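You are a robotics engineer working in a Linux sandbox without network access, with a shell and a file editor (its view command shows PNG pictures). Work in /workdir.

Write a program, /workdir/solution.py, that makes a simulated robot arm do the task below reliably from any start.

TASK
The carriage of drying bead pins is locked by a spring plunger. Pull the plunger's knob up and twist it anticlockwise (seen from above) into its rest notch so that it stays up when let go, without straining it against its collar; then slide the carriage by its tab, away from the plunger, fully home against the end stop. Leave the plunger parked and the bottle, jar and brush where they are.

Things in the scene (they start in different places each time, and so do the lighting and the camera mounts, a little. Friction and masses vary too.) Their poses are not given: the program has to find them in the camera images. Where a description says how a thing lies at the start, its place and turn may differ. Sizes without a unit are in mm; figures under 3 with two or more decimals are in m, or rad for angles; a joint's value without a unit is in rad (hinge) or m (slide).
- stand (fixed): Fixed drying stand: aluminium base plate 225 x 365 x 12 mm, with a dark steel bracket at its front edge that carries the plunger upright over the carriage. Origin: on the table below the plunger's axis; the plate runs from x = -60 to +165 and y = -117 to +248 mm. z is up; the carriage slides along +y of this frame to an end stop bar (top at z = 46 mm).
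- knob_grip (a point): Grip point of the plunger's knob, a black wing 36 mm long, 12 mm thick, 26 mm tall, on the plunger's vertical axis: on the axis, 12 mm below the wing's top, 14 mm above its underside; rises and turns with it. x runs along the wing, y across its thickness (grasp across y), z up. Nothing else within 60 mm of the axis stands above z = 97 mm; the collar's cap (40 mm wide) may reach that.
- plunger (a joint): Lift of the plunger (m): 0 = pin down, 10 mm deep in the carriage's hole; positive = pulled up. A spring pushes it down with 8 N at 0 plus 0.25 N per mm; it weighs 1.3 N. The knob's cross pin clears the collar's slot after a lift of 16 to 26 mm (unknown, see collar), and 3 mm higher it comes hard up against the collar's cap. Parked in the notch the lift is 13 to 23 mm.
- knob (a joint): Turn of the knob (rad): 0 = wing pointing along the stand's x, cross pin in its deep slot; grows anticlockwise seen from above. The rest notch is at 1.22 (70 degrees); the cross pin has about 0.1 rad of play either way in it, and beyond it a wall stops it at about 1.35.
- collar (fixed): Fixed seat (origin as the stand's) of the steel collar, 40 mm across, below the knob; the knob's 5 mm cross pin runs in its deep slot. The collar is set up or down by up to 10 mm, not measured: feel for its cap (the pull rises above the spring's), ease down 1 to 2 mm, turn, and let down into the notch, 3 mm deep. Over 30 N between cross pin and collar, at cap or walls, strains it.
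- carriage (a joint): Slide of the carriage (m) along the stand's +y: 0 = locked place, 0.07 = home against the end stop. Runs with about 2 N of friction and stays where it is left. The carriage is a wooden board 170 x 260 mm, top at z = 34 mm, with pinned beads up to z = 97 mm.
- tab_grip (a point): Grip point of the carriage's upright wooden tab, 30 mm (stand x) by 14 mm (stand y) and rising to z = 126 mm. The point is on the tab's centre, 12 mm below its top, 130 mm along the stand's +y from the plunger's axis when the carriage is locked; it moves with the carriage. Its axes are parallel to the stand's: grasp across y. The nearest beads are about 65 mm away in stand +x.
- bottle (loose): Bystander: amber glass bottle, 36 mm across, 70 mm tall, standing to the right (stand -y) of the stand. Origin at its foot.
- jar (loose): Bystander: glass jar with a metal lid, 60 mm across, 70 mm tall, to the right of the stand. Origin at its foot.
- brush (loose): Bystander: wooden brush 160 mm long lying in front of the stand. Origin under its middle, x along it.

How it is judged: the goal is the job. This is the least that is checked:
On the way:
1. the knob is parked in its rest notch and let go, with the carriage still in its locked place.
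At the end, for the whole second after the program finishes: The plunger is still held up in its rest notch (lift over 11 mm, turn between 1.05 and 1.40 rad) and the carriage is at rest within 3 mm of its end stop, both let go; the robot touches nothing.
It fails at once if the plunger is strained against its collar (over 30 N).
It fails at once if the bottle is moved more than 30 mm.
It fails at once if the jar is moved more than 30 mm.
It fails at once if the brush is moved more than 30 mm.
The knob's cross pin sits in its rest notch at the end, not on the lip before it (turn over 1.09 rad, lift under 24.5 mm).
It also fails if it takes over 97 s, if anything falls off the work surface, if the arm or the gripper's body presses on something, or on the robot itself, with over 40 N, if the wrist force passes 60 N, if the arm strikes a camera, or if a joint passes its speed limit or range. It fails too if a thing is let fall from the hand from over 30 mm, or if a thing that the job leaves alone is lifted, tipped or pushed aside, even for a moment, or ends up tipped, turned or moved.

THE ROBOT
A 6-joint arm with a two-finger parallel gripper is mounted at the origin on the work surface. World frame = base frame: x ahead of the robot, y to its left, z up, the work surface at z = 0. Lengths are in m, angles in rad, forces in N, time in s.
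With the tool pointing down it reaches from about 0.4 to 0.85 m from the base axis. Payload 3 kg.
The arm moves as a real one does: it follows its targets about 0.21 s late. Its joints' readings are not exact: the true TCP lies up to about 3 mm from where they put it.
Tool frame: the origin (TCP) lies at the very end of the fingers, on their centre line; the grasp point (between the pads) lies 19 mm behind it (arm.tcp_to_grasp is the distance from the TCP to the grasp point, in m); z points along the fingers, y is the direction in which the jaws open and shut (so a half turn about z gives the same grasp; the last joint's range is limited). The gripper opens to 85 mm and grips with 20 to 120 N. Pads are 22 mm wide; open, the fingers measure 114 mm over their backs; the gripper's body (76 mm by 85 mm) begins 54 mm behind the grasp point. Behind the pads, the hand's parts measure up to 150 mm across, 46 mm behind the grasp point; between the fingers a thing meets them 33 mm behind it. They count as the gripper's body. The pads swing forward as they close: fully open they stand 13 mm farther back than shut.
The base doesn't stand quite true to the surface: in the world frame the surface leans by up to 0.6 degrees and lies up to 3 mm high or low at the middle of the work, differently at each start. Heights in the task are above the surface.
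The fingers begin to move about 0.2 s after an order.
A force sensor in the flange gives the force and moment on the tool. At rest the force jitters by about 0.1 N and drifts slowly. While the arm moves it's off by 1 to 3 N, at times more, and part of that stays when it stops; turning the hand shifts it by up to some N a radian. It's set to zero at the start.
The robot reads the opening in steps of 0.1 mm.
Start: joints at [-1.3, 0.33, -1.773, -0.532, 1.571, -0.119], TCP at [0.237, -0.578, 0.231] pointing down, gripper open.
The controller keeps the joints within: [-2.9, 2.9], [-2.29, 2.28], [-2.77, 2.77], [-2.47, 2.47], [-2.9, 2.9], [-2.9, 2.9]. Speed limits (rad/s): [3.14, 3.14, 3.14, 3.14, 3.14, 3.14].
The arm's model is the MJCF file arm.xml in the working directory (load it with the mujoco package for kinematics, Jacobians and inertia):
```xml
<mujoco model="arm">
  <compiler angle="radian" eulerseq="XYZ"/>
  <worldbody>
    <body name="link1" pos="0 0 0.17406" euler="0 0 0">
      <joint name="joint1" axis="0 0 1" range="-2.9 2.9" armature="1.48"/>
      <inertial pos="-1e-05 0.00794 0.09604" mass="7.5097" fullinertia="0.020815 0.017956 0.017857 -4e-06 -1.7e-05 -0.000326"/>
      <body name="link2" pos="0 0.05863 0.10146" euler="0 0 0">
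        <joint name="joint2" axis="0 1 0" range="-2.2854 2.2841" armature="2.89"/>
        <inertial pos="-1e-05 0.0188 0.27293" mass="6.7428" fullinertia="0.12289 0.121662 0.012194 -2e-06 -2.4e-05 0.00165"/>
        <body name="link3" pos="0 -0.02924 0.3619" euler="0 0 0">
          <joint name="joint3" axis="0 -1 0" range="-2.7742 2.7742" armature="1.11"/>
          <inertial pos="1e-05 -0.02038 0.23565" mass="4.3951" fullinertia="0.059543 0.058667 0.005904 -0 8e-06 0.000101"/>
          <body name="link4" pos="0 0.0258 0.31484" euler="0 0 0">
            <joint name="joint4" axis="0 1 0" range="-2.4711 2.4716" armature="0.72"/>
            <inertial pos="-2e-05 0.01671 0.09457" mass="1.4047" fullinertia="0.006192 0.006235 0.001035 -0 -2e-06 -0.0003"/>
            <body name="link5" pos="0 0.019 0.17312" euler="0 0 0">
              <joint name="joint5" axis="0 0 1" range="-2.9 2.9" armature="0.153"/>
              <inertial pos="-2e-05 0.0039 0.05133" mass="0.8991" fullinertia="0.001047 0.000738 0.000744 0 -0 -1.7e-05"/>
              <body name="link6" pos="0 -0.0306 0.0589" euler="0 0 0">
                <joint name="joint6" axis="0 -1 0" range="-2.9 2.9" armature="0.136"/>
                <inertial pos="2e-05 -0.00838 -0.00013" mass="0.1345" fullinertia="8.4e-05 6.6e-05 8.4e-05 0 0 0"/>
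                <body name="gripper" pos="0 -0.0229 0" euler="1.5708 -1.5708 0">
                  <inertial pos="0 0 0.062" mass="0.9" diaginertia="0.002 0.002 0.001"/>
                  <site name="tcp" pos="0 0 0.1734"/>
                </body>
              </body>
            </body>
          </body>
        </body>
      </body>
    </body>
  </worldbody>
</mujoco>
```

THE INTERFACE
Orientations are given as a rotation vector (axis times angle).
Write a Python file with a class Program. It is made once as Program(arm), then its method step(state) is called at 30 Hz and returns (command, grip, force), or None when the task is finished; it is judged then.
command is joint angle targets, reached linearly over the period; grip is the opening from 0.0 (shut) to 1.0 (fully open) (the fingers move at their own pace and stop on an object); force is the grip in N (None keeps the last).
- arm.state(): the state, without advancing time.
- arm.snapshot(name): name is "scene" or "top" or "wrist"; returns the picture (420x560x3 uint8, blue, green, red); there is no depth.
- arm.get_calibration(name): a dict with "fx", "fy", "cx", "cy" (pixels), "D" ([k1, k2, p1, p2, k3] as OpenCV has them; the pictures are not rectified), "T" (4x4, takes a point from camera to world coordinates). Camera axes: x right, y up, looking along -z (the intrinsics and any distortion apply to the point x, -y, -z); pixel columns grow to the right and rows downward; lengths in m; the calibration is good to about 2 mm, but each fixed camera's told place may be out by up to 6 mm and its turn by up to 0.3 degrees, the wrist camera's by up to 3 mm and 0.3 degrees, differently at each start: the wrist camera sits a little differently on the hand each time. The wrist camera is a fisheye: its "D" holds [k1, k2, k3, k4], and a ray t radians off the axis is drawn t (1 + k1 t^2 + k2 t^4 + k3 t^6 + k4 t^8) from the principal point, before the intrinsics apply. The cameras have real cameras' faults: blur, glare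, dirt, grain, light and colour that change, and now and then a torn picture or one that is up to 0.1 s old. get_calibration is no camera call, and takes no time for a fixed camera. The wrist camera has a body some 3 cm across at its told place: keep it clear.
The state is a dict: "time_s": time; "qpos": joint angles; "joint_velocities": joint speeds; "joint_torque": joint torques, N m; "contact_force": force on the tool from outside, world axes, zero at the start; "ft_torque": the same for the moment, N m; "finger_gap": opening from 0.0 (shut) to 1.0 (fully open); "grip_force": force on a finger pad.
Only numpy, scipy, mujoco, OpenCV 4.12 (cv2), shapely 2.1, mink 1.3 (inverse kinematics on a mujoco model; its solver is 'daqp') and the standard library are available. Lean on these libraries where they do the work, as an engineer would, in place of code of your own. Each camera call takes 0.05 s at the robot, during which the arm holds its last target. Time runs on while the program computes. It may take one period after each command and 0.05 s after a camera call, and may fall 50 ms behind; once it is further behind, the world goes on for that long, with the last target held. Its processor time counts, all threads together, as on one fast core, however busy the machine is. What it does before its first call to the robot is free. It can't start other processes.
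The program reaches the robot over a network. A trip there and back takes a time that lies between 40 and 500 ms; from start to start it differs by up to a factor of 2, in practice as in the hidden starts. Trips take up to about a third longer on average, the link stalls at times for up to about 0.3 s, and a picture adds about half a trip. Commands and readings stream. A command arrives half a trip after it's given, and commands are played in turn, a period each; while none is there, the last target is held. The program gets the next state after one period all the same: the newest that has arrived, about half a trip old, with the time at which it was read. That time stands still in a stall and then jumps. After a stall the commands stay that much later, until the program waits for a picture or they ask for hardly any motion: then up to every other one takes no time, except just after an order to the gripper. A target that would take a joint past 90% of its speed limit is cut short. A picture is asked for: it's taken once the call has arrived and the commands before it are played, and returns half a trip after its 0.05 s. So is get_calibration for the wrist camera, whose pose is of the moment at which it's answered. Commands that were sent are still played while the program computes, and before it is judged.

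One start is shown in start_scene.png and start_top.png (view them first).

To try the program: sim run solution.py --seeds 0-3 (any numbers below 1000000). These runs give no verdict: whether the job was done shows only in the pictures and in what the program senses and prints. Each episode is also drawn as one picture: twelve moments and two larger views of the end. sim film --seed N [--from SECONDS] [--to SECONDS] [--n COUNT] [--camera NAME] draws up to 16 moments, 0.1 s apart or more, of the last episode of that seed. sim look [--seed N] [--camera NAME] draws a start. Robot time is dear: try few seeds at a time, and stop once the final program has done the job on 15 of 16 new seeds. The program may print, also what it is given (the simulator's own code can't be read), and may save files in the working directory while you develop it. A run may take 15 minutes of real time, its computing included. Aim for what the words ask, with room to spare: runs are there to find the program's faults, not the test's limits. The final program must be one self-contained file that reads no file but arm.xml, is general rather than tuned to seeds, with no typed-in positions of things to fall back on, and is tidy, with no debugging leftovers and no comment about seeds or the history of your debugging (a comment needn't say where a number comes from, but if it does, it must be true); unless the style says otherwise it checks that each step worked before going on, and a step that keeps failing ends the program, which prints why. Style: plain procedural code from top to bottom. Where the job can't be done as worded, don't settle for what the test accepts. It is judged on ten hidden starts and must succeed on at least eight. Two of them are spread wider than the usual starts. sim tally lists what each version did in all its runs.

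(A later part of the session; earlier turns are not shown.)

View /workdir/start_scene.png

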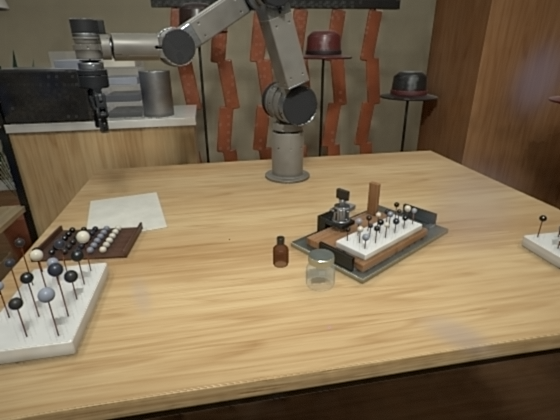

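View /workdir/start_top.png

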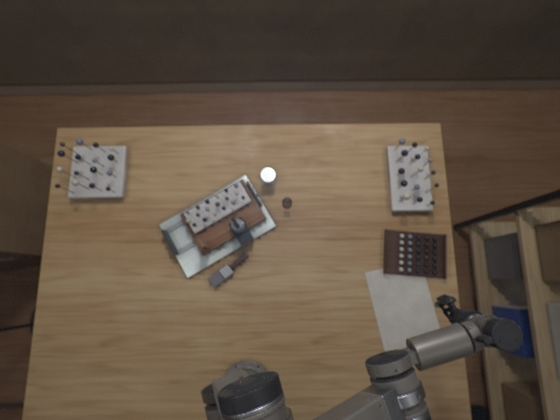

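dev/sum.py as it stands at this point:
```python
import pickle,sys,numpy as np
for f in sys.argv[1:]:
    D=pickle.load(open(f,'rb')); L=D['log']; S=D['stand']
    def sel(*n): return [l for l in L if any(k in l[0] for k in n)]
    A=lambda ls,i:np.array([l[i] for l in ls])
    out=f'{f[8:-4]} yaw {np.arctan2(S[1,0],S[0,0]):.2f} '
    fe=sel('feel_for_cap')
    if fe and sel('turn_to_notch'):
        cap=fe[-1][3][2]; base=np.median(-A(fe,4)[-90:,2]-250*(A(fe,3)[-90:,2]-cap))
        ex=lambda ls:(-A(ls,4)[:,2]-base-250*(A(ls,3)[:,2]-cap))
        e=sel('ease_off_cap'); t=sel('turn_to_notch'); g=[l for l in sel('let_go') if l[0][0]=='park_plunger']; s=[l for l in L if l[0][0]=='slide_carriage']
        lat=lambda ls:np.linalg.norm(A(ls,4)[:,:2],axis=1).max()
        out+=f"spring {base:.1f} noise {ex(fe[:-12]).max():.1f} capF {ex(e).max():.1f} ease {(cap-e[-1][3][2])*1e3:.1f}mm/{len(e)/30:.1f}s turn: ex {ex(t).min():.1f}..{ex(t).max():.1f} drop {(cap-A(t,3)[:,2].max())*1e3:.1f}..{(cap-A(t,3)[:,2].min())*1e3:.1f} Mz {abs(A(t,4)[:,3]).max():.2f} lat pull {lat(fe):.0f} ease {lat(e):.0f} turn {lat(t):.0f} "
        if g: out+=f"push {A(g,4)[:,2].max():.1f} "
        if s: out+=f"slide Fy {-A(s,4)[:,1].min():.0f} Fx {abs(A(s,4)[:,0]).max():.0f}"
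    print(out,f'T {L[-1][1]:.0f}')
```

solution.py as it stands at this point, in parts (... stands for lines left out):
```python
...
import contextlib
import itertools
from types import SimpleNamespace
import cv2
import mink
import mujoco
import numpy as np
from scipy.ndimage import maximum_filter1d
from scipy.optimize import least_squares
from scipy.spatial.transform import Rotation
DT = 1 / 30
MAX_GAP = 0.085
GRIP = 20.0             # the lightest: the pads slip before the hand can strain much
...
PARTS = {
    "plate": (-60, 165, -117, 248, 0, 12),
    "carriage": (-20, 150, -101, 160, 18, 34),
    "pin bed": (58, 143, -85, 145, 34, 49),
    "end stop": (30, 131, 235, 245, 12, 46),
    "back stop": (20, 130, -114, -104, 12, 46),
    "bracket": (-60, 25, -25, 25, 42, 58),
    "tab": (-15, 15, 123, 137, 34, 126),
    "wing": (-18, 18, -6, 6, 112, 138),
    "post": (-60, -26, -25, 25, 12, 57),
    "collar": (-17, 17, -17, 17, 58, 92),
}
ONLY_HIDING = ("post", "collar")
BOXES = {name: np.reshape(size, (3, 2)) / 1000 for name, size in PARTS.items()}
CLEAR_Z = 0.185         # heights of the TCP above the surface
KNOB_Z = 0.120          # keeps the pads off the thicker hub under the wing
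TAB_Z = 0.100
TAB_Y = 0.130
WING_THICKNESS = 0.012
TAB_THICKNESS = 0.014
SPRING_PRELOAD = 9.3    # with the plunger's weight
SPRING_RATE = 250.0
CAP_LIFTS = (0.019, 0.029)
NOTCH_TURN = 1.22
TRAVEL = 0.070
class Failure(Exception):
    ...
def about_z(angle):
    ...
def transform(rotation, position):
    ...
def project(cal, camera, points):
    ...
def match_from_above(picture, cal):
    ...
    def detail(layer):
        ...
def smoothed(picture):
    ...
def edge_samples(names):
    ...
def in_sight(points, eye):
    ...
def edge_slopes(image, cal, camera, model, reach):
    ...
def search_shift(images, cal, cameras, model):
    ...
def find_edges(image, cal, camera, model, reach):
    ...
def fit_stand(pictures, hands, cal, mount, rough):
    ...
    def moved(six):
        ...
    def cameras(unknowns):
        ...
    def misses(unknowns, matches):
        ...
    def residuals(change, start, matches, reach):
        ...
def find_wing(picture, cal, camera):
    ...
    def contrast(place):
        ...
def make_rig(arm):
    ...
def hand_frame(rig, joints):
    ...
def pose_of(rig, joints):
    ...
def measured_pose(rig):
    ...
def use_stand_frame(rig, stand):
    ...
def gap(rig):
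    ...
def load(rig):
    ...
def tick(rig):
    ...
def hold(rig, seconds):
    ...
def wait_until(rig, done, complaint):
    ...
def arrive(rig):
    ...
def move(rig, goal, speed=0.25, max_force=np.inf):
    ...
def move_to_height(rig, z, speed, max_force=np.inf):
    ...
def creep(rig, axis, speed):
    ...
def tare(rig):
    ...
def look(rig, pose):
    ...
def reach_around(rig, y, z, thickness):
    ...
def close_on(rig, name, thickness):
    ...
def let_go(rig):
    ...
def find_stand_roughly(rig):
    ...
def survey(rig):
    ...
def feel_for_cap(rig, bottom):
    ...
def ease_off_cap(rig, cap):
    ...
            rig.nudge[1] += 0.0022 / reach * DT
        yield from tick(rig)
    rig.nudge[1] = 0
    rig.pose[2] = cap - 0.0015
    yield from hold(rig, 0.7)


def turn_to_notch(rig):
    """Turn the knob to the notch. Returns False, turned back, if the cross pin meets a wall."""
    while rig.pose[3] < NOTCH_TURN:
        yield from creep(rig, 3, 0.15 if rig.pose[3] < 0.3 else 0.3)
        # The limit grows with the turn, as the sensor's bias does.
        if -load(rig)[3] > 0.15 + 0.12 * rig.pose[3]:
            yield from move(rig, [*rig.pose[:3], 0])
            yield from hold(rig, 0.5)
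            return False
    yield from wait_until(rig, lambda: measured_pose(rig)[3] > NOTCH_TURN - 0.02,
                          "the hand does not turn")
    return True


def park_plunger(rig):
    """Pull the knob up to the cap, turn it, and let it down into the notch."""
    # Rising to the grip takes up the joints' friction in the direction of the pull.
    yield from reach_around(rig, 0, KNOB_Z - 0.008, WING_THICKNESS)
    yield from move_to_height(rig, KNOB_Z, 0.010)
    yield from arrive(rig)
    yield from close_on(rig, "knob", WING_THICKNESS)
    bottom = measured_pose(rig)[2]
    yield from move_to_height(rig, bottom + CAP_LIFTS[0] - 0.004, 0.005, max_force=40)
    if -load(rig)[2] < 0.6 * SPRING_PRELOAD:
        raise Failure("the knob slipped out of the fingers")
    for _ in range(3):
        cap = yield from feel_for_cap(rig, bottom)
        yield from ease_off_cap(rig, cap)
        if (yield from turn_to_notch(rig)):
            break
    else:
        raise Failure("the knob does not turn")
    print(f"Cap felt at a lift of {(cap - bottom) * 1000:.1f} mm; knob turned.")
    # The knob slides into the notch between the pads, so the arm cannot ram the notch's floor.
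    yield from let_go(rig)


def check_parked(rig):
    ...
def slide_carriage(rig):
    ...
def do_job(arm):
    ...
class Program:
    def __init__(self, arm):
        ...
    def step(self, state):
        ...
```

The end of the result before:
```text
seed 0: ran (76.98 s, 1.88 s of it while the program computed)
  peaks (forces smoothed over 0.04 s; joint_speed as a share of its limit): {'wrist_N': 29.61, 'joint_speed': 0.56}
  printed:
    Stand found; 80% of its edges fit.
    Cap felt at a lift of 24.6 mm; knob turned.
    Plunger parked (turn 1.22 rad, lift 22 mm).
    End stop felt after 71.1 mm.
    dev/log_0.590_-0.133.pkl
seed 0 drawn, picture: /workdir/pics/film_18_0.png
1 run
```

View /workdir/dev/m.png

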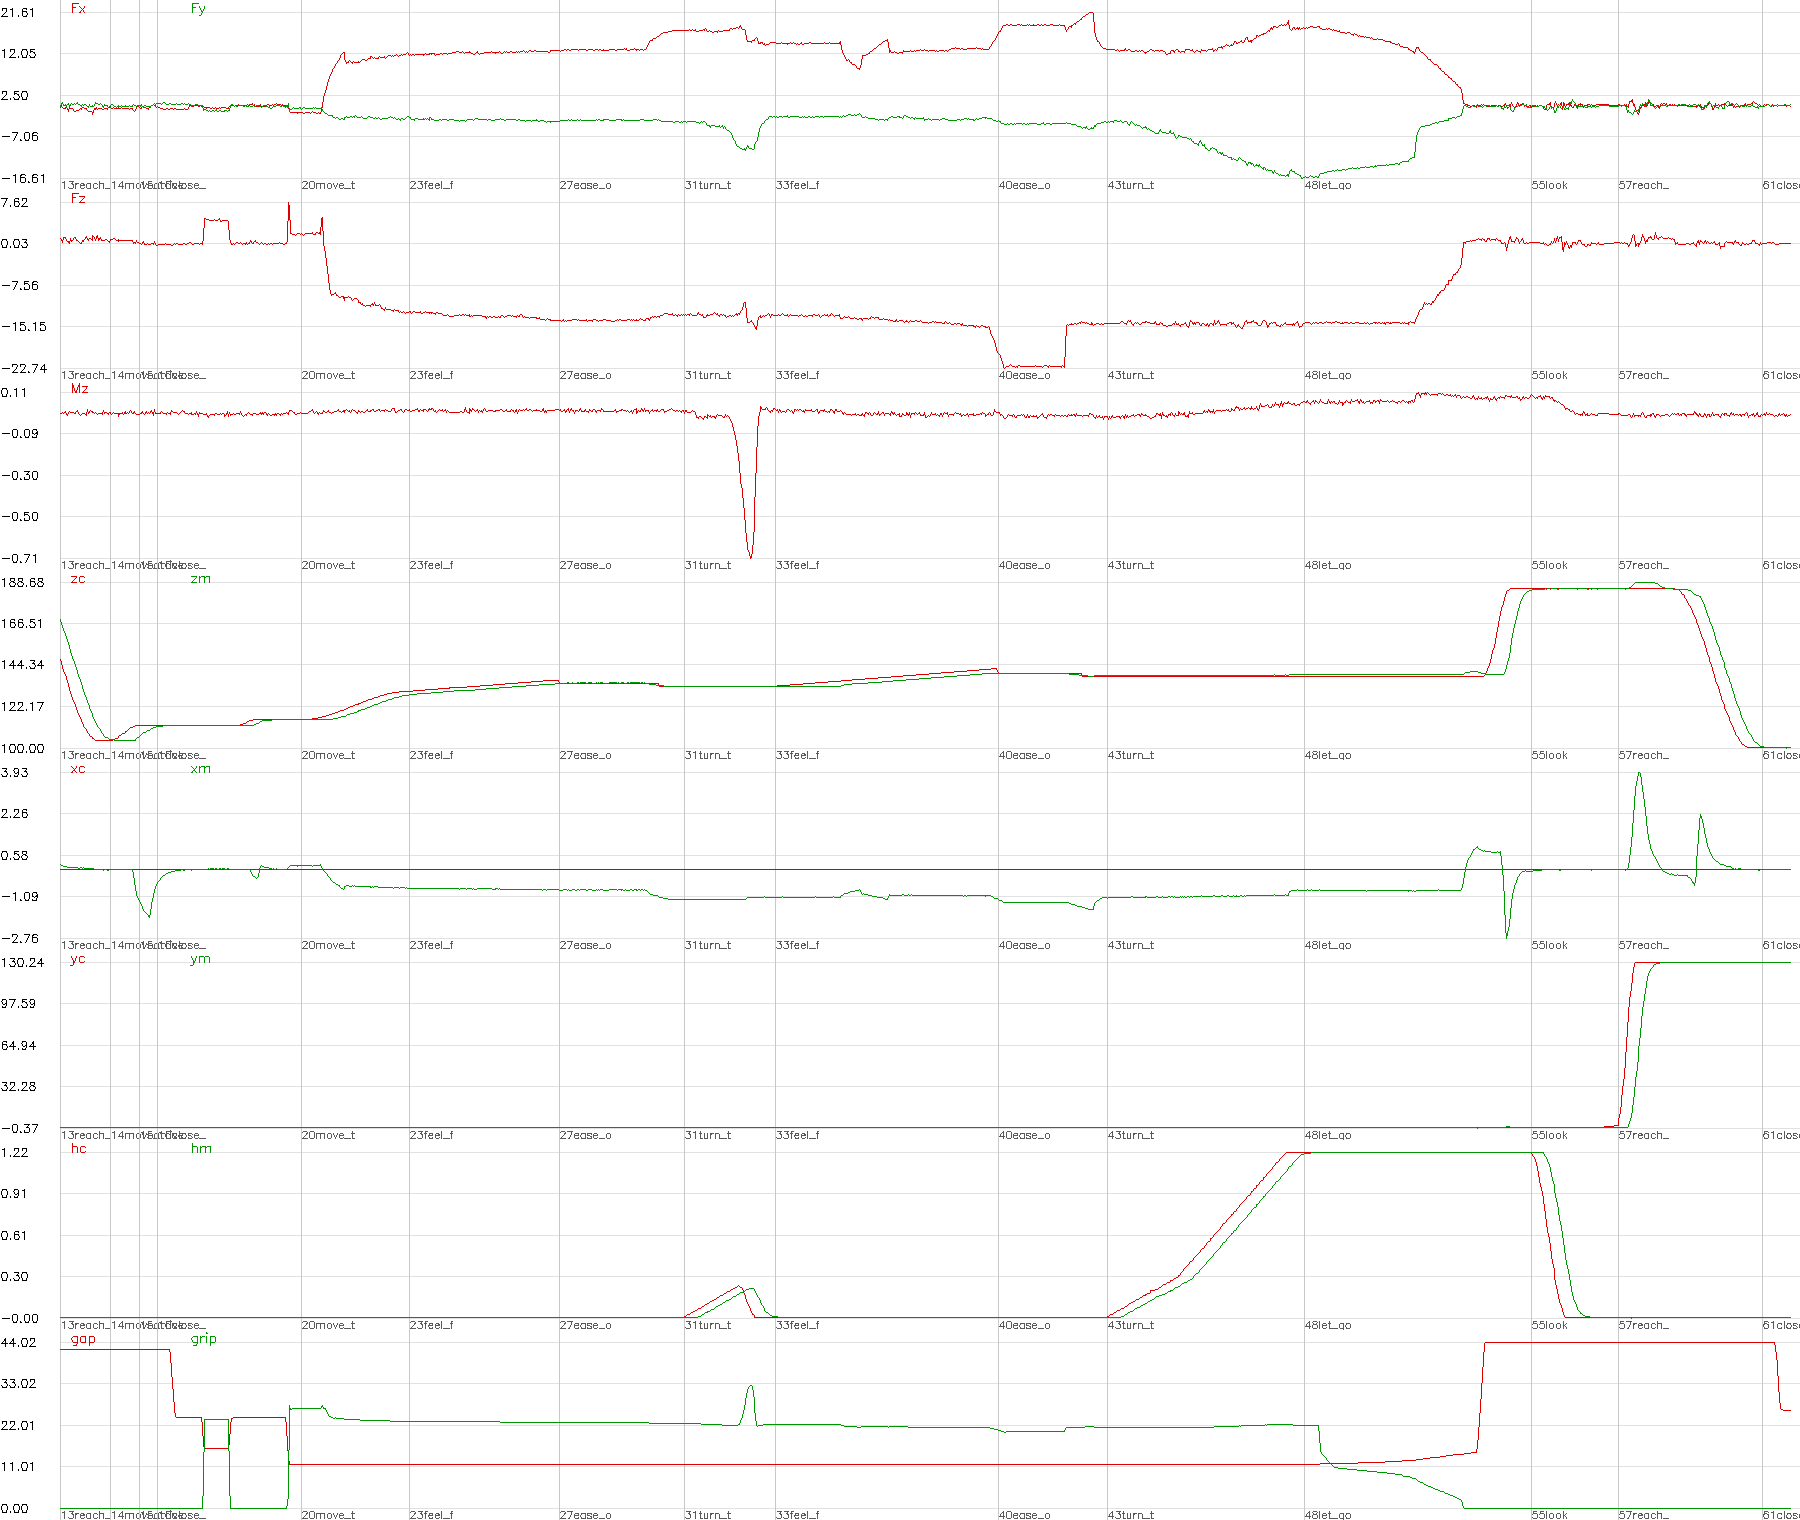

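```bash
cd /workdir; python - <<'E'
import pickle,glob
L=pickle.load(open(glob.glob('dev/log_0.59*')[0],'rb'))['log']
print([(round(l[3][3],3),round(l[4][3],2)) for l in L if 'turn_to_notch' in l[0]][24:52:2])
s=open('solution.py').read()
def rep(a,b):
    global s
    assert s.count(a)==1,a
    s=s.replace(a,b)
rep('''        yield from creep(rig, 3, 0.15 if rig.pose[3] < 0.3 else 0.3)
        # The limit grows with the turn, as the sensor's bias does.
        if -load(rig)[3] > 0.15 + 0.12 * rig.pose[3]:
''','''        # Slowly past the slot's wall; the moment's limit grows with the turn, as its bias does.
        yield from creep(rig, 3, 0.04 if 0.09 < rig.pose[3] < 0.22 else 0.3)
        if -load(rig)[3] > 0.10 + 0.16 * rig.pose[3]:
''')
open('solution.py','w').write(s)
E
sed -i '/KNOB_Z/d' dev/exp.py; cat solution.py dev/exp.py dev/tail.py > dev/run.py; sim run dev/run.py --seeds 0; python dev/sum.py dev/log_0.59*
```

```text
[(np.float64(0.063), np.float64(-0.01)), (np.float64(0.072), np.float64(-0.02)), (np.float64(0.084), np.float64(0.0)), (np.float64(0.091), np.float64(-0.0)), (np.float64(0.102), np.float64(-0.01)), (np.float64(0.112), np.float64(-0.01)), (np.float64(0.122), np.float64(-0.01)), (np.float64(0.132), np.float64(-0.01)), (np.float64(0.143), np.float64(-0.03)), (np.float64(0.152), np.float64(-0.08)), (np.float64(0.163), np.float64(-0.14)), (np.float64(0.172), np.float64(-0.21)), (np.float64(0.181), np.float64(-0.33)), (np.float64(0.192), np.float64(-0.45))]
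seed 0: ran (76.45 s, 1.41 s of it while the program computed)
  peaks (forces smoothed over 0.04 s; joint_speed as a share of its limit): {'wrist_N': 27.6, 'joint_speed': 0.56}
  printed:
    Stand found; 80% of its edges fit.
    Cap felt at a lift of 24.7 mm; knob turned.
    Plunger parked (turn 1.22 rad, lift 22 mm).
    End stop felt after 71.2 mm.
    dev/log_0.590_-0.133.pkl
seed 0 drawn, picture: /workdir/pics/film_19_0.png
1 run
0.590_-0.133 yaw -0.12 spring 15.4 noise 0.6 capF 7.6 ease 1.2mm/7.1s turn: ex -1.1..0.8 drop 0.8..7.1 Mz 0.30 lat pull 13 ease 17 turn 23 push 1.5 slide Fy 11 Fx 3 T 74
```

```bash
cd /workdir; cat solution.py; awk 'length>100' solution.py; python - <<'E'
import pickle,glob
for f in glob.glob('dev/old/log*'):
    L=pickle.load(open(f,'rb'))['log']; print(f,min(0.1+0.16*l[2][3]+l[4][3] for l in L if 'turn_to_notch' in l[0]))
E
```

```text
"""Park the drying stand's spring plunger in its rest notch, then slide the carriage home.

The top camera finds the stand roughly. Wrist pictures taken at three headings of the hand
fix it precisely. The rest is done by feel, with the wrist's force sensor.

A pose is (x, y, z, heading) of the down-pointing TCP in the stand's frame. Every function
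that moves the arm is a generator: it yields one command per period and gets the next state.
"""
import contextlib
import itertools
from types import SimpleNamespace

import cv2
import mink
import mujoco
import numpy as np
from scipy.ndimage import maximum_filter1d
from scipy.optimize import least_squares
from scipy.spatial.transform import Rotation

DT = 1 / 30
MAX_GAP = 0.085
GRIP = 20.0             # the lightest: the pads slip before the hand can strain much

# The stand as boxes in its own frame: x from, x to, y from, y to, z from, z to, in mm.
# Sizes that the task leaves out were measured in wrist pictures.
PARTS = {
    "plate": (-60, 165, -117, 248, 0, 12),
    "carriage": (-20, 150, -101, 160, 18, 34),
    "pin bed": (58, 143, -85, 145, 34, 49),
    "end stop": (30, 131, 235, 245, 12, 46),
    "back stop": (20, 130, -114, -104, 12, 46),
    "bracket": (-60, 25, -25, 25, 42, 58),
    "tab": (-15, 15, 123, 137, 34, 126),
    "wing": (-18, 18, -6, 6, 112, 138),
    "post": (-60, -26, -25, 25, 12, 57),
    "collar": (-17, 17, -17, 17, 58, 92),
}
ONLY_HIDING = ("post", "collar")
BOXES = {name: np.reshape(size, (3, 2)) / 1000 for name, size in PARTS.items()}

CLEAR_Z = 0.185         # heights of the TCP above the surface
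KNOB_Z = 0.120          # keeps the pads off the thicker hub under the wing
TAB_Z = 0.100
TAB_Y = 0.130
WING_THICKNESS = 0.012
TAB_THICKNESS = 0.014
SPRING_PRELOAD = 9.3    # with the plunger's weight
SPRING_RATE = 250.0
CAP_LIFTS = (0.019, 0.029)
NOTCH_TURN = 1.22
TRAVEL = 0.070


class Failure(Exception):
    """A step did not work; the message says why."""


# ---------------------------------------------------------------- geometry

def about_z(angle):
    return Rotation.from_rotvec([0, 0, angle]).as_matrix()


def transform(rotation, position):
    matrix = np.eye(4)
    matrix[:3, :3], matrix[:3, 3] = rotation, position
    return matrix


def project(cal, camera, points):
    """Pixels of n x 3 points seen by a camera whose pose is given in the points' frame."""
    rays = (points - camera[:3, 3]) @ camera[:3, :3] * [1, -1, -1]
    intrinsics = np.array([[cal["fx"], 0, cal["cx"]], [0, cal["fy"], cal["cy"]], [0, 0, 1]])
    lens = np.asarray(cal["D"], float)
    if len(lens) == 4:
        return cv2.fisheye.distortPoints((rays[:, :2] / rays[:, 2:])[None], intrinsics, lens)[0]
    return cv2.projectPoints(rays, np.zeros(3), np.zeros(3), intrinsics, lens)[0][:, 0]


# ---------------------------------------------------------------- vision

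def match_from_above(picture, cal):
    """Match a colour plan of the stand to the top picture. Returns score and (x, y, yaw)."""
    cell, half = 0.004, 57
    xs, ys = np.arange(0.10, 1.10, cell), np.arange(-0.65, 0.65, cell)
    grid = np.stack([*np.meshgrid(xs, ys), np.full((len(ys), len(xs)), 0.025)], axis=-1)
    pixels = project(cal, cal["T"], grid.reshape(-1, 3)).reshape(len(ys), len(xs), 2)
    plan = cv2.remap(cv2.GaussianBlur(picture, (0, 0), 0.7), pixels.astype(np.float32), None,
                     cv2.INTER_LINEAR, borderMode=cv2.BORDER_REPLICATE)
    blue, green, red = cv2.split(np.log(plan.astype(np.float32) + 10))

    def detail(layer):
        return layer - cv2.GaussianBlur(layer, (0, 0), 10)

    layers = detail(red - blue), detail(green)
    # Warmth and brightness of the parts against the wooden table.
    looks = {"plate": (-1, -0.15), "carriage": (0.4, -0.8), "pin bed": (-1, 0.2),
             "bracket": (-1, -1.2)}
    middle = BOXES["plate"][:2].mean(axis=1)
    offsets = np.stack(np.meshgrid(*[np.arange(-half, half + 1) * cell] * 2), axis=-1)
    best = (-1.0, None)
    for yaw in np.radians(np.arange(-180, 180, 3)):
        turn = about_z(yaw)[:2, :2]
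        local = offsets @ turn + middle
        template = np.zeros(local.shape, np.float32)
        for name, look in looks.items():
            template[((local > BOXES[name][:2, 0]) & (local < BOXES[name][:2, 1])).all(-1)] = look
        scores = sum(cv2.matchTemplate(layer, detail(part), cv2.TM_CCOEFF_NORMED)
                     for layer, part in zip(layers, cv2.split(template))) / 2
        _, score, _, (column, row) = cv2.minMaxLoc(scores)
        if score > best[0]:
            best = (score, (*([xs[column + half], ys[row + half]] - turn @ middle), yaw))
    return best


def smoothed(picture):
    return cv2.GaussianBlur(np.sqrt(picture.astype(np.float32) / 255), (0, 0), 0.6)


def edge_samples(names):
    """Points along the parts' top edges and the handles' upright edges, with directions."""
    points, directions = [], []
    for name in names:
        box = BOXES[name]
        edges = [(0, [0, y, box[2, 1]]) for y in box[1]] + [(1, [x, 0, box[2, 1]]) for x in box[0]]
        if name in ("wing", "tab"):
            edges += [(2, [x, y, 0]) for x, y in itertools.product(box[0], box[1])]
        for axis, base in edges:
            count = max(3, int(np.ptp(box[axis]) / (0.003 if name == "wing" else 0.006)))
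            for along in np.linspace(*box[axis], count + 2)[1:-1]:
                points.append(base + along * np.eye(3)[axis])
                directions.append(np.eye(3)[axis])
    return np.array(points), np.array(directions)


def in_sight(points, eye):
    """Which points are not hidden from the eye by a part of the stand."""
    boxes = np.array(list(BOXES.values())) + [1e-4, -1e-4]
    crossings = (boxes - points[:, None, :, None]) / (eye - points)[:, None, :, None]
    enter, leave = crossings.min(-1).max(-1), crossings.max(-1).min(-1)
    return ~((enter < leave) & (leave > 0)).any(axis=1)


def edge_slopes(image, cal, camera, model, reach):
    """The picture's contrast along lines across each visible model edge, `reach` pixels each way.

    Returns the edges' points, pixels and normals, the steps along the normals, and the contrast.
    """
    points, directions = model
    pixels = project(cal, camera, points)
    tangents = project(cal, camera, points + 0.001 * directions) - pixels
    lengths = np.linalg.norm(tangents, axis=1)
    u, v = pixels.T
    clear_of_hand = (v < 238) | ((np.abs(u - 288) < 50) & (v < 290))
    keep = (in_sight(points, camera[:3, 3]) & clear_of_hand & (lengths > 0.25)
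            & (v > 10) & (u > 10) & (u < image.shape[1] - 10))
    points, pixels, tangents = points[keep], pixels[keep], tangents[keep] / lengths[keep, None]
    normals = tangents[:, ::-1] * [1, -1]
    steps = np.arange(-reach - 1, reach + 1.25, 0.5)
    across = pixels[:, None] + normals[:, None] * steps[:, None]
    colours = sum(cv2.remap(image, (across + side * tangents[:, None]).astype(np.float32), None,
                            cv2.INTER_LINEAR) for side in (-1.5, 0, 1.5)) / 3
    slopes = np.linalg.norm(colours[:, 2:] - colours[:, :-2], axis=-1)
    return points, pixels, normals, steps[1:-1], slopes


def search_shift(images, cal, cameras, model):
    """The stand's small (x, y, yaw) shift that lays the model's edges on the most contrast."""
    span = np.arange(-0.026, 0.027, 0.002)
    shifts = np.array(list(itertools.product(span, span, np.arange(-0.09, 0.091, 0.015))))
    scores = np.zeros(len(shifts))
    for image, camera in zip(images, cameras):
        points, pixels, normals, steps, slopes = edge_slopes(image, cal, camera, model, 40)
        rates = np.stack([((project(cal, camera, points + 0.001 * way) - pixels) * normals).sum(1)
                          for way in (*np.eye(3)[:2], np.cross([0, 0, 1], points))]) / 0.001
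        contrast = np.sqrt(maximum_filter1d(slopes, 3, axis=1))
        for rate, line in zip(rates.T, contrast):
            scores += np.interp(shifts @ rate, steps, line)
    return shifts[scores.argmax()]


def find_edges(image, cal, camera, model, reach):
    """Pair model edge points with the picture's edges.

    Returns the points, their normals, the pixels found, and how many points were sought.
    """
    points, pixels, normals, steps, slopes = edge_slopes(image, cal, camera, model, reach)
    before, here, after, steps = slopes[:, :-2], slopes[:, 1:-1], slopes[:, 2:], steps[1:-1]
    strength = here * (here > before) * (here >= after) * np.exp(-0.5 * (steps / reach) ** 2)
    peak = np.arange(len(points)), strength.argmax(axis=1)
    bend = np.minimum(before[peak] - 2 * here[peak] + after[peak], -1e-6)
    shift = steps[peak[1]] + 0.25 * (before[peak] - after[peak]) / bend
    found = strength[peak] > 0.02
    return points[found], normals[found], (pixels + normals * shift[:, None])[found], len(points)


def fit_stand(pictures, hands, cal, mount, rough):
    """Fit the stand's frame to wrist pictures taken at the given frames of the hand.

    Returns the frame, the camera's corrected mount, and the share of edges that fit each picture.
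    """
    model = edge_samples(name for name in BOXES if name not in ONLY_HIDING)
    images = [smoothed(picture) for picture in pictures]
    # Unknowns: the stand's shift and turn from `rough`, the camera's from its told mount,
    # and the last joint's play in each picture.
    spread = np.array([0.02, 0.02, 0.004, 0.005, 0.005, 0.1] + [0.002] * 3 + [0.003] * 3
                      + [0.005] * len(hands))

    def moved(six):
        return transform(Rotation.from_rotvec(six[3:]).as_matrix(), six[:3])

    def cameras(unknowns):
        to_stand = np.linalg.inv(rough @ moved(unknowns[:6]))
        true_mount = mount @ moved(unknowns[6:12])
        return [to_stand @ hand @ transform(about_z(play), 0) @ true_mount
                for hand, play in zip(hands, unknowns[12:])]

    def misses(unknowns, matches):
        return [((project(cal, camera, points) - pixels) * normals).sum(axis=1)
                for camera, (points, normals, pixels, _) in zip(cameras(unknowns), matches)]

    def residuals(change, start, matches, reach):
        miss, scale = np.concatenate(misses(start + change, matches)), reach / 4
        robust = np.sign(miss) * scale * np.sqrt(np.log1p((miss / scale) ** 2))
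        return np.r_[robust, 0.5 * reach ** 2 * (start + change) / spread]

    unknowns = np.zeros(len(spread))
    unknowns[[0, 1, 5]] = search_shift(images, cal, cameras(unknowns), model)
    for reach in (6, 5, 4, 3, 2, 2):
        matches = [find_edges(image, cal, camera, model, reach)
                   for image, camera in zip(images, cameras(unknowns))]
        unknowns += least_squares(residuals, np.zeros(len(spread)), x_scale=spread, max_nfev=5,
                                  args=(unknowns, matches, reach)).x
    shares = [np.sum(np.abs(miss) < 1) / match[3]
              for miss, match in zip(misses(unknowns, matches), matches)]
    return rough @ moved(unknowns[:6]), mount @ moved(unknowns[6:12]), shares


def find_wing(picture, cal, camera):
    """The knob's (turn, lift) at which the wing's edges lie on the most contrast."""
    image, model = smoothed(picture), edge_samples(["wing"])

    def contrast(place):
        seen_from = np.linalg.inv(transform(about_z(place[0]), [0, 0, place[1]])) @ camera
        return np.sqrt(edge_slopes(image, cal, seen_from, model, 1)[-1].max(axis=1)).mean()

    return max(itertools.product(np.arange(-0.1, 1.5, 0.04), np.arange(0, 0.029, 0.002)),
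               key=contrast)


# ---------------------------------------------------------------- arm

def make_rig(arm):
    """Everything that the steps share: kinematics, the latest state and the current orders."""
    state = arm.state()
    rig = SimpleNamespace(
        arm=arm, state=state, cal=arm.get_calibration("wrist"), mount=None,
        kinematics=mink.Configuration(mujoco.MjModel.from_xml_path("arm.xml")),
        task=mink.FrameTask("tcp", "site", 1.0, 1.0), down=np.diag([1.0, -1.0, -1.0]),
        stand=np.eye(4), pose=np.zeros(4), joints=np.array(state["qpos"]), opening=MAX_GAP,
        nudge=np.zeros(6), turning_bias=np.zeros(3), zero=np.zeros(4), stale=0)
    rig.mount = np.linalg.inv(hand_frame(rig, rig.joints)) @ rig.cal["T"]
    return rig


def hand_frame(rig, joints):
    rig.kinematics.update(joints)
    return rig.kinematics.get_transform_frame_to_world("tcp", "site").as_matrix()


def pose_of(rig, joints):
    hand = np.linalg.inv(rig.stand) @ hand_frame(rig, joints)
    turn = hand[:3, :3] @ rig.down.T
    return np.r_[hand[:3, 3], np.arctan2(turn[1, 0], turn[0, 0])]


def measured_pose(rig):
    return pose_of(rig, rig.state["qpos"])


def use_stand_frame(rig, stand):
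    rig.stand = stand
    rig.pose = pose_of(rig, rig.joints)


def gap(rig):
    return rig.state["finger_gap"] * MAX_GAP


def load(rig):
    """Force on the hand along the stand's axes, and the moment about its z."""
    bias = hand_frame(rig, rig.state["qpos"])[:3, :3] @ rig.turning_bias
    axes = rig.stand[:3, :3]
    return np.r_[(rig.state["contact_force"] - bias) @ axes,
                 rig.state["ft_torque"] @ axes[:, 2]] - rig.zero


def tick(rig):
    """Send the commanded pose and opening for one period."""
    goal = rig.stand @ transform(about_z(rig.pose[3]) @ rig.down, rig.pose[:3])
    rig.task.set_target(mink.SE3.from_matrix(goal))
    rig.kinematics.update(rig.joints)
    for _ in range(10):
        rig.kinematics.integrate_inplace(
            mink.solve_ik(rig.kinematics, [rig.task], 1.0, "daqp", 1e-9), 1.0)
        if np.abs(rig.task.compute_error(rig.kinematics)).max() < 1e-5:
            break
    else:
        wanted, rig.pose = rig.pose, pose_of(rig, rig.joints)
        raise Failure(f"the arm cannot reach the pose {wanted.round(3)}")
    rig.joints = rig.kinematics.q.copy()
    state = yield rig.joints + rig.nudge, rig.opening / MAX_GAP, GRIP
    rig.stale = rig.stale + 1 if state["time_s"] == rig.state["time_s"] else 0
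    rig.state = state


def hold(rig, seconds):
    """Stay put. Returns the median load over that time."""
    loads = []
    for _ in range(round(seconds / DT)):
        yield from tick(rig)
        loads.append(load(rig))
    return np.median(loads, axis=0)


def wait_until(rig, done, complaint):
    for _ in range(round(4 / DT)):
        if done():
            return
        yield from tick(rig)
    raise Failure(complaint)


def arrive(rig):
    """Wait until the readings show the free hand at the commanded pose."""
    limits = [0.0015, 0.0015, 0.0008, 0.005]
    yield from wait_until(rig, lambda: np.all(np.abs(measured_pose(rig) - rig.pose) < limits),
                          f"the hand does not arrive at {rig.pose.round(3)}")


def move(rig, goal, speed=0.25, max_force=np.inf):
    """Move smoothly in a straight line."""
    start, way = rig.pose.copy(), np.asarray(goal) - rig.pose
    seconds = max(0.5, np.linalg.norm(way[:3]) / speed, abs(way[3]) / 1.2)
    for share in np.linspace(0, 1, round(seconds / DT) + 1)[1:]:
        rig.pose = start + way * share ** 2 * (3 - 2 * share)
        yield from tick(rig)
        if np.linalg.norm(load(rig)[:3]) > max_force:
            raise Failure("the hand met something on its way")


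def move_to_height(rig, z, speed, max_force=np.inf):
    yield from move(rig, [*rig.pose[:2], z, rig.pose[3]], speed, max_force)


def creep(rig, axis, speed):
    """One period of feeling along an axis of the pose; waits while the readings stall."""
    if rig.stale < 3:
        rig.pose[axis] += speed * DT
    yield from tick(rig)


def tare(rig):
    reading = yield from hold(rig, 0.3)
    rig.zero = rig.zero + reading


def look(rig, pose):
    """Take a wrist picture at rest. Returns it and the hand's frame."""
    yield from move(rig, pose)
    yield from arrive(rig)
    yield from hold(rig, 0.3)
    picture = rig.arm.snapshot("wrist")
    rig.state = rig.arm.state()
    return picture, hand_frame(rig, rig.state["qpos"])


def reach_around(rig, y, z, thickness):
    """Bring the open fingers down around the handle at y."""
    rig.opening = thickness + 0.030
    yield from move(rig, [0, y, CLEAR_Z, 0])
    yield from arrive(rig)
    yield from tare(rig)
    yield from move_to_height(rig, z, 0.04, max_force=12)
    yield from arrive(rig)


def close_on(rig, name, thickness):
    """Grip a handle; if the gap is not the handle's thickness, try again a little higher."""
    for attempt in range(3):
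        rig.opening = thickness + 0.012
        yield from hold(rig, 0.6)
        if attempt:
            yield from move_to_height(rig, rig.pose[2] + 0.003, 0.010)
            yield from arrive(rig)
        yield from tare(rig)
        rig.opening = 0.0
        yield from wait_until(rig, lambda: rig.state["grip_force"] > 0.7 * GRIP,
                              f"the fingers find no {name}")
        yield from hold(rig, 0.3)
        if abs(gap(rig) - thickness) < 0.002:
            return
    raise Failure(f"the {name} is not square in the fingers (gap {gap(rig) * 1000:.1f} mm)")


def let_go(rig):
    """Ease off the squeeze, so that a raised knob slides down gently, then open and rise clear."""
    rig.nudge[:] = 0
    start, slack = gap(rig), 0.0
    while -load(rig)[2] > 0.5 * SPRING_PRELOAD and slack < 0.006:
        slack += (0.0003 if slack < 0.0007 else 0.0012) * DT
        rig.opening = min(start + slack, MAX_GAP)
        yield from tick(rig)
    rig.opening = max(rig.opening, 0.044)
    yield from wait_until(rig, lambda: gap(rig) > 0.038, "the fingers do not open")
    yield from move_to_height(rig, CLEAR_Z, 0.06)
    yield from arrive(rig)


# ---------------------------------------------------------------- the job

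def find_stand_roughly(rig):
    cal = rig.arm.get_calibration("top")
    for _ in range(3):
        score, (x, y, yaw) = match_from_above(rig.arm.snapshot("top"), cal)
        if score > 0.33:
            break
    else:
        raise Failure(f"the top camera does not show the stand (best match {score:.2f})")
    # Of the two equal grasps, take the one nearer the middle of the last joint's range.
    # The arm's sideways offset puts that middle a little clockwise of the stand's bearing.
    if np.cos(yaw - (np.arctan2(y, x) - 0.12)) < 0:
        rig.down = about_z(np.pi) @ rig.down
    use_stand_frame(rig, transform(about_z(yaw), [x, y, 0]))


def survey(rig):
    """Look at the stand with the hand turned three ways, to fix the stand's frame.

    The same stops give the part of the force sensor's bias that turns with the hand.
    """
    for _ in range(3):
        pictures, hands, forces = [], [], []
        for heading in (-1.2, 1.2, 0.0):
            picture, hand = yield from look(rig, [0, 0, CLEAR_Z, heading])
            pictures.append(picture)
            hands.append(hand)
            forces.extend(rig.state["contact_force"][:2])
        turning = np.vstack([np.c_[hand[:2, :2], np.eye(2)] for hand in hands])
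        rig.turning_bias[:2] = np.linalg.lstsq(turning, forces, rcond=None)[0][:2]
        stand, mount, shares = fit_stand(pictures, hands, rig.cal, rig.mount, rig.stand)
        use_stand_frame(rig, stand)
        if np.mean(shares) > 0.55:
            print(f"Stand found; {np.mean(shares):.0%} of its edges fit.")
            rig.mount = mount
            return
    raise Failure(f"the stand does not fit the wrist pictures ({np.mean(shares):.0%} of edges)")


def feel_for_cap(rig, bottom):
    """Creep up until the pull rises above the spring's. Returns the TCP's height there."""
    preloads = []
    while rig.pose[2] < bottom + CAP_LIFTS[1] + 0.007:
        yield from creep(rig, 2, 0.0015)
        z = measured_pose(rig)[2]
        preloads.append(-load(rig)[2] - SPRING_RATE * (z - bottom))
        if preloads[-1] > SPRING_PRELOAD + 15:
            raise Failure("the plunger jams")
        if z > bottom + CAP_LIFTS[0] - 0.002 and min(preloads[-2:]) > np.median(preloads[-90:]) + 3:
            return z
    raise Failure("the collar's cap was not felt")


def ease_off_cap(rig, cap):
    """Lower the knob 1 to 2 mm from the cap.

    Under a sideways load the joints stick for some mm when they reverse, and the wrist, coming
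    free first, would tip the hand up into the cap. So the shoulder alone is urged down until
    the hand is seen to follow.
    """
    rig.pose[2] = cap
    reach = np.linalg.norm(rig.stand[:2, 3])
    while measured_pose(rig)[2] > cap - 0.001:
        if rig.nudge[1] > 0.025:
            raise Failure("the knob does not come off the cap")
        if rig.stale < 3:
            rig.nudge[1] += 0.0022 / reach * DT
        yield from tick(rig)
    rig.nudge[1] = 0
    rig.pose[2] = cap - 0.0015
    yield from hold(rig, 0.7)


def turn_to_notch(rig):
    """Turn the knob to the notch. Returns False, turned back, if the cross pin meets a wall."""
    while rig.pose[3] < NOTCH_TURN:
        # Slowly past the slot's wall; the moment's limit grows with the turn, as its bias does.
        yield from creep(rig, 3, 0.04 if 0.09 < rig.pose[3] < 0.22 else 0.3)
        if -load(rig)[3] > 0.10 + 0.16 * rig.pose[3]:
            yield from move(rig, [*rig.pose[:3], 0])
            yield from hold(rig, 0.5)
            return False
    yield from wait_until(rig, lambda: measured_pose(rig)[3] > NOTCH_TURN - 0.02,
                          "the hand does not turn")
    return True


def park_plunger(rig):
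    """Pull the knob up to the cap, turn it, and let it down into the notch."""
    # Rising to the grip takes up the joints' friction in the direction of the pull.
    yield from reach_around(rig, 0, KNOB_Z - 0.008, WING_THICKNESS)
    yield from move_to_height(rig, KNOB_Z, 0.010)
    yield from arrive(rig)
    yield from close_on(rig, "knob", WING_THICKNESS)
    bottom = measured_pose(rig)[2]
    yield from move_to_height(rig, bottom + CAP_LIFTS[0] - 0.004, 0.005, max_force=40)
    if -load(rig)[2] < 0.6 * SPRING_PRELOAD:
        raise Failure("the knob slipped out of the fingers")
    for _ in range(3):
        cap = yield from feel_for_cap(rig, bottom)
        yield from ease_off_cap(rig, cap)
        if (yield from turn_to_notch(rig)):
            break
    else:
        raise Failure("the knob does not turn")
    print(f"Cap felt at a lift of {(cap - bottom) * 1000:.1f} mm; knob turned.")
    # The knob slides into the notch between the pads, so the arm cannot ram the notch's floor.
    yield from let_go(rig)


def check_parked(rig):
    for heading in (0.0, -0.4, 0.4):
        picture, hand = yield from look(rig, [0, 0, CLEAR_Z, heading])
        turn, lift = find_wing(picture, rig.cal, np.linalg.inv(rig.stand) @ hand @ rig.mount)
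        seen = f"turn {turn:.2f} rad, lift {lift * 1000:.0f} mm"
        if abs(turn - NOTCH_TURN) < 0.13 and lift > 0.009:
            print(f"Plunger parked ({seen}).")
            return
    raise Failure(f"the plunger is not parked ({seen})")


def slide_carriage(rig):
    """Slide the carriage by its tab until the end stop is felt."""
    yield from reach_around(rig, TAB_Y, TAB_Z, TAB_THICKNESS)
    yield from close_on(rig, "tab", TAB_THICKNESS)
    # With a little slack between the pads, the hand cannot bind the carriage on its rails.
    rig.opening = gap(rig) + 0.003
    yield from hold(rig, 0.6)
    start = measured_pose(rig)[1]
    while True:
        ordered, slid, push = rig.pose[1] - start, measured_pose(rig)[1] - start, -load(rig)[1]
        if push > 8 and slid > TRAVEL - 0.002:
            break
        if push > 20:
            raise Failure(f"the carriage sticks after {slid * 1000:.0f} mm")
        if ordered > TRAVEL + 0.012:
            raise Failure("the end stop was not felt")
        yield from creep(rig, 1, 0.015 if 0.006 < ordered < TRAVEL - 0.005 else 0.003)
    rig.pose[1] = start + slid
    print(f"End stop felt after {slid * 1000:.1f} mm.")
    yield from hold(rig, 0.5)
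    yield from let_go(rig)


def do_job(arm):
    rig = make_rig(arm)
    rig.state = yield
    try:
        find_stand_roughly(rig)
        yield from survey(rig)
        yield from park_plunger(rig)
        yield from check_parked(rig)
        yield from slide_carriage(rig)
    except Failure as reason:
        print(f"Stopped: {reason}.")
        if 0 < rig.pose[2] < CLEAR_Z - 0.01:
            with contextlib.suppress(Failure):
                yield from let_go(rig)


class Program:
    def __init__(self, arm):
        self.job = do_job(arm)
        next(self.job)

    def step(self, state):
        try:
            return self.job.send(state)
        except StopIteration:
            return None
dev/old/log_0.506_-0.170.pkl 0.06938086946069447
dev/old/log_0.652_-0.165.pkl 0.10934117743134382
dev/old/log_0.576_-0.147.pkl 0.10387514987218757
dev/old/log_0.515_-0.121.pkl 0.0863812457358221
dev/old/log_0.607_-0.087.pkl 0.08941131958900252
dev/old/log_0.558_0.058.pkl 0.08927082451277792
dev/old/log_0.590_-0.133.pkl 0.09837297646419954
dev/old/log_0.671_-0.106.pkl 0.07996849498115255
```

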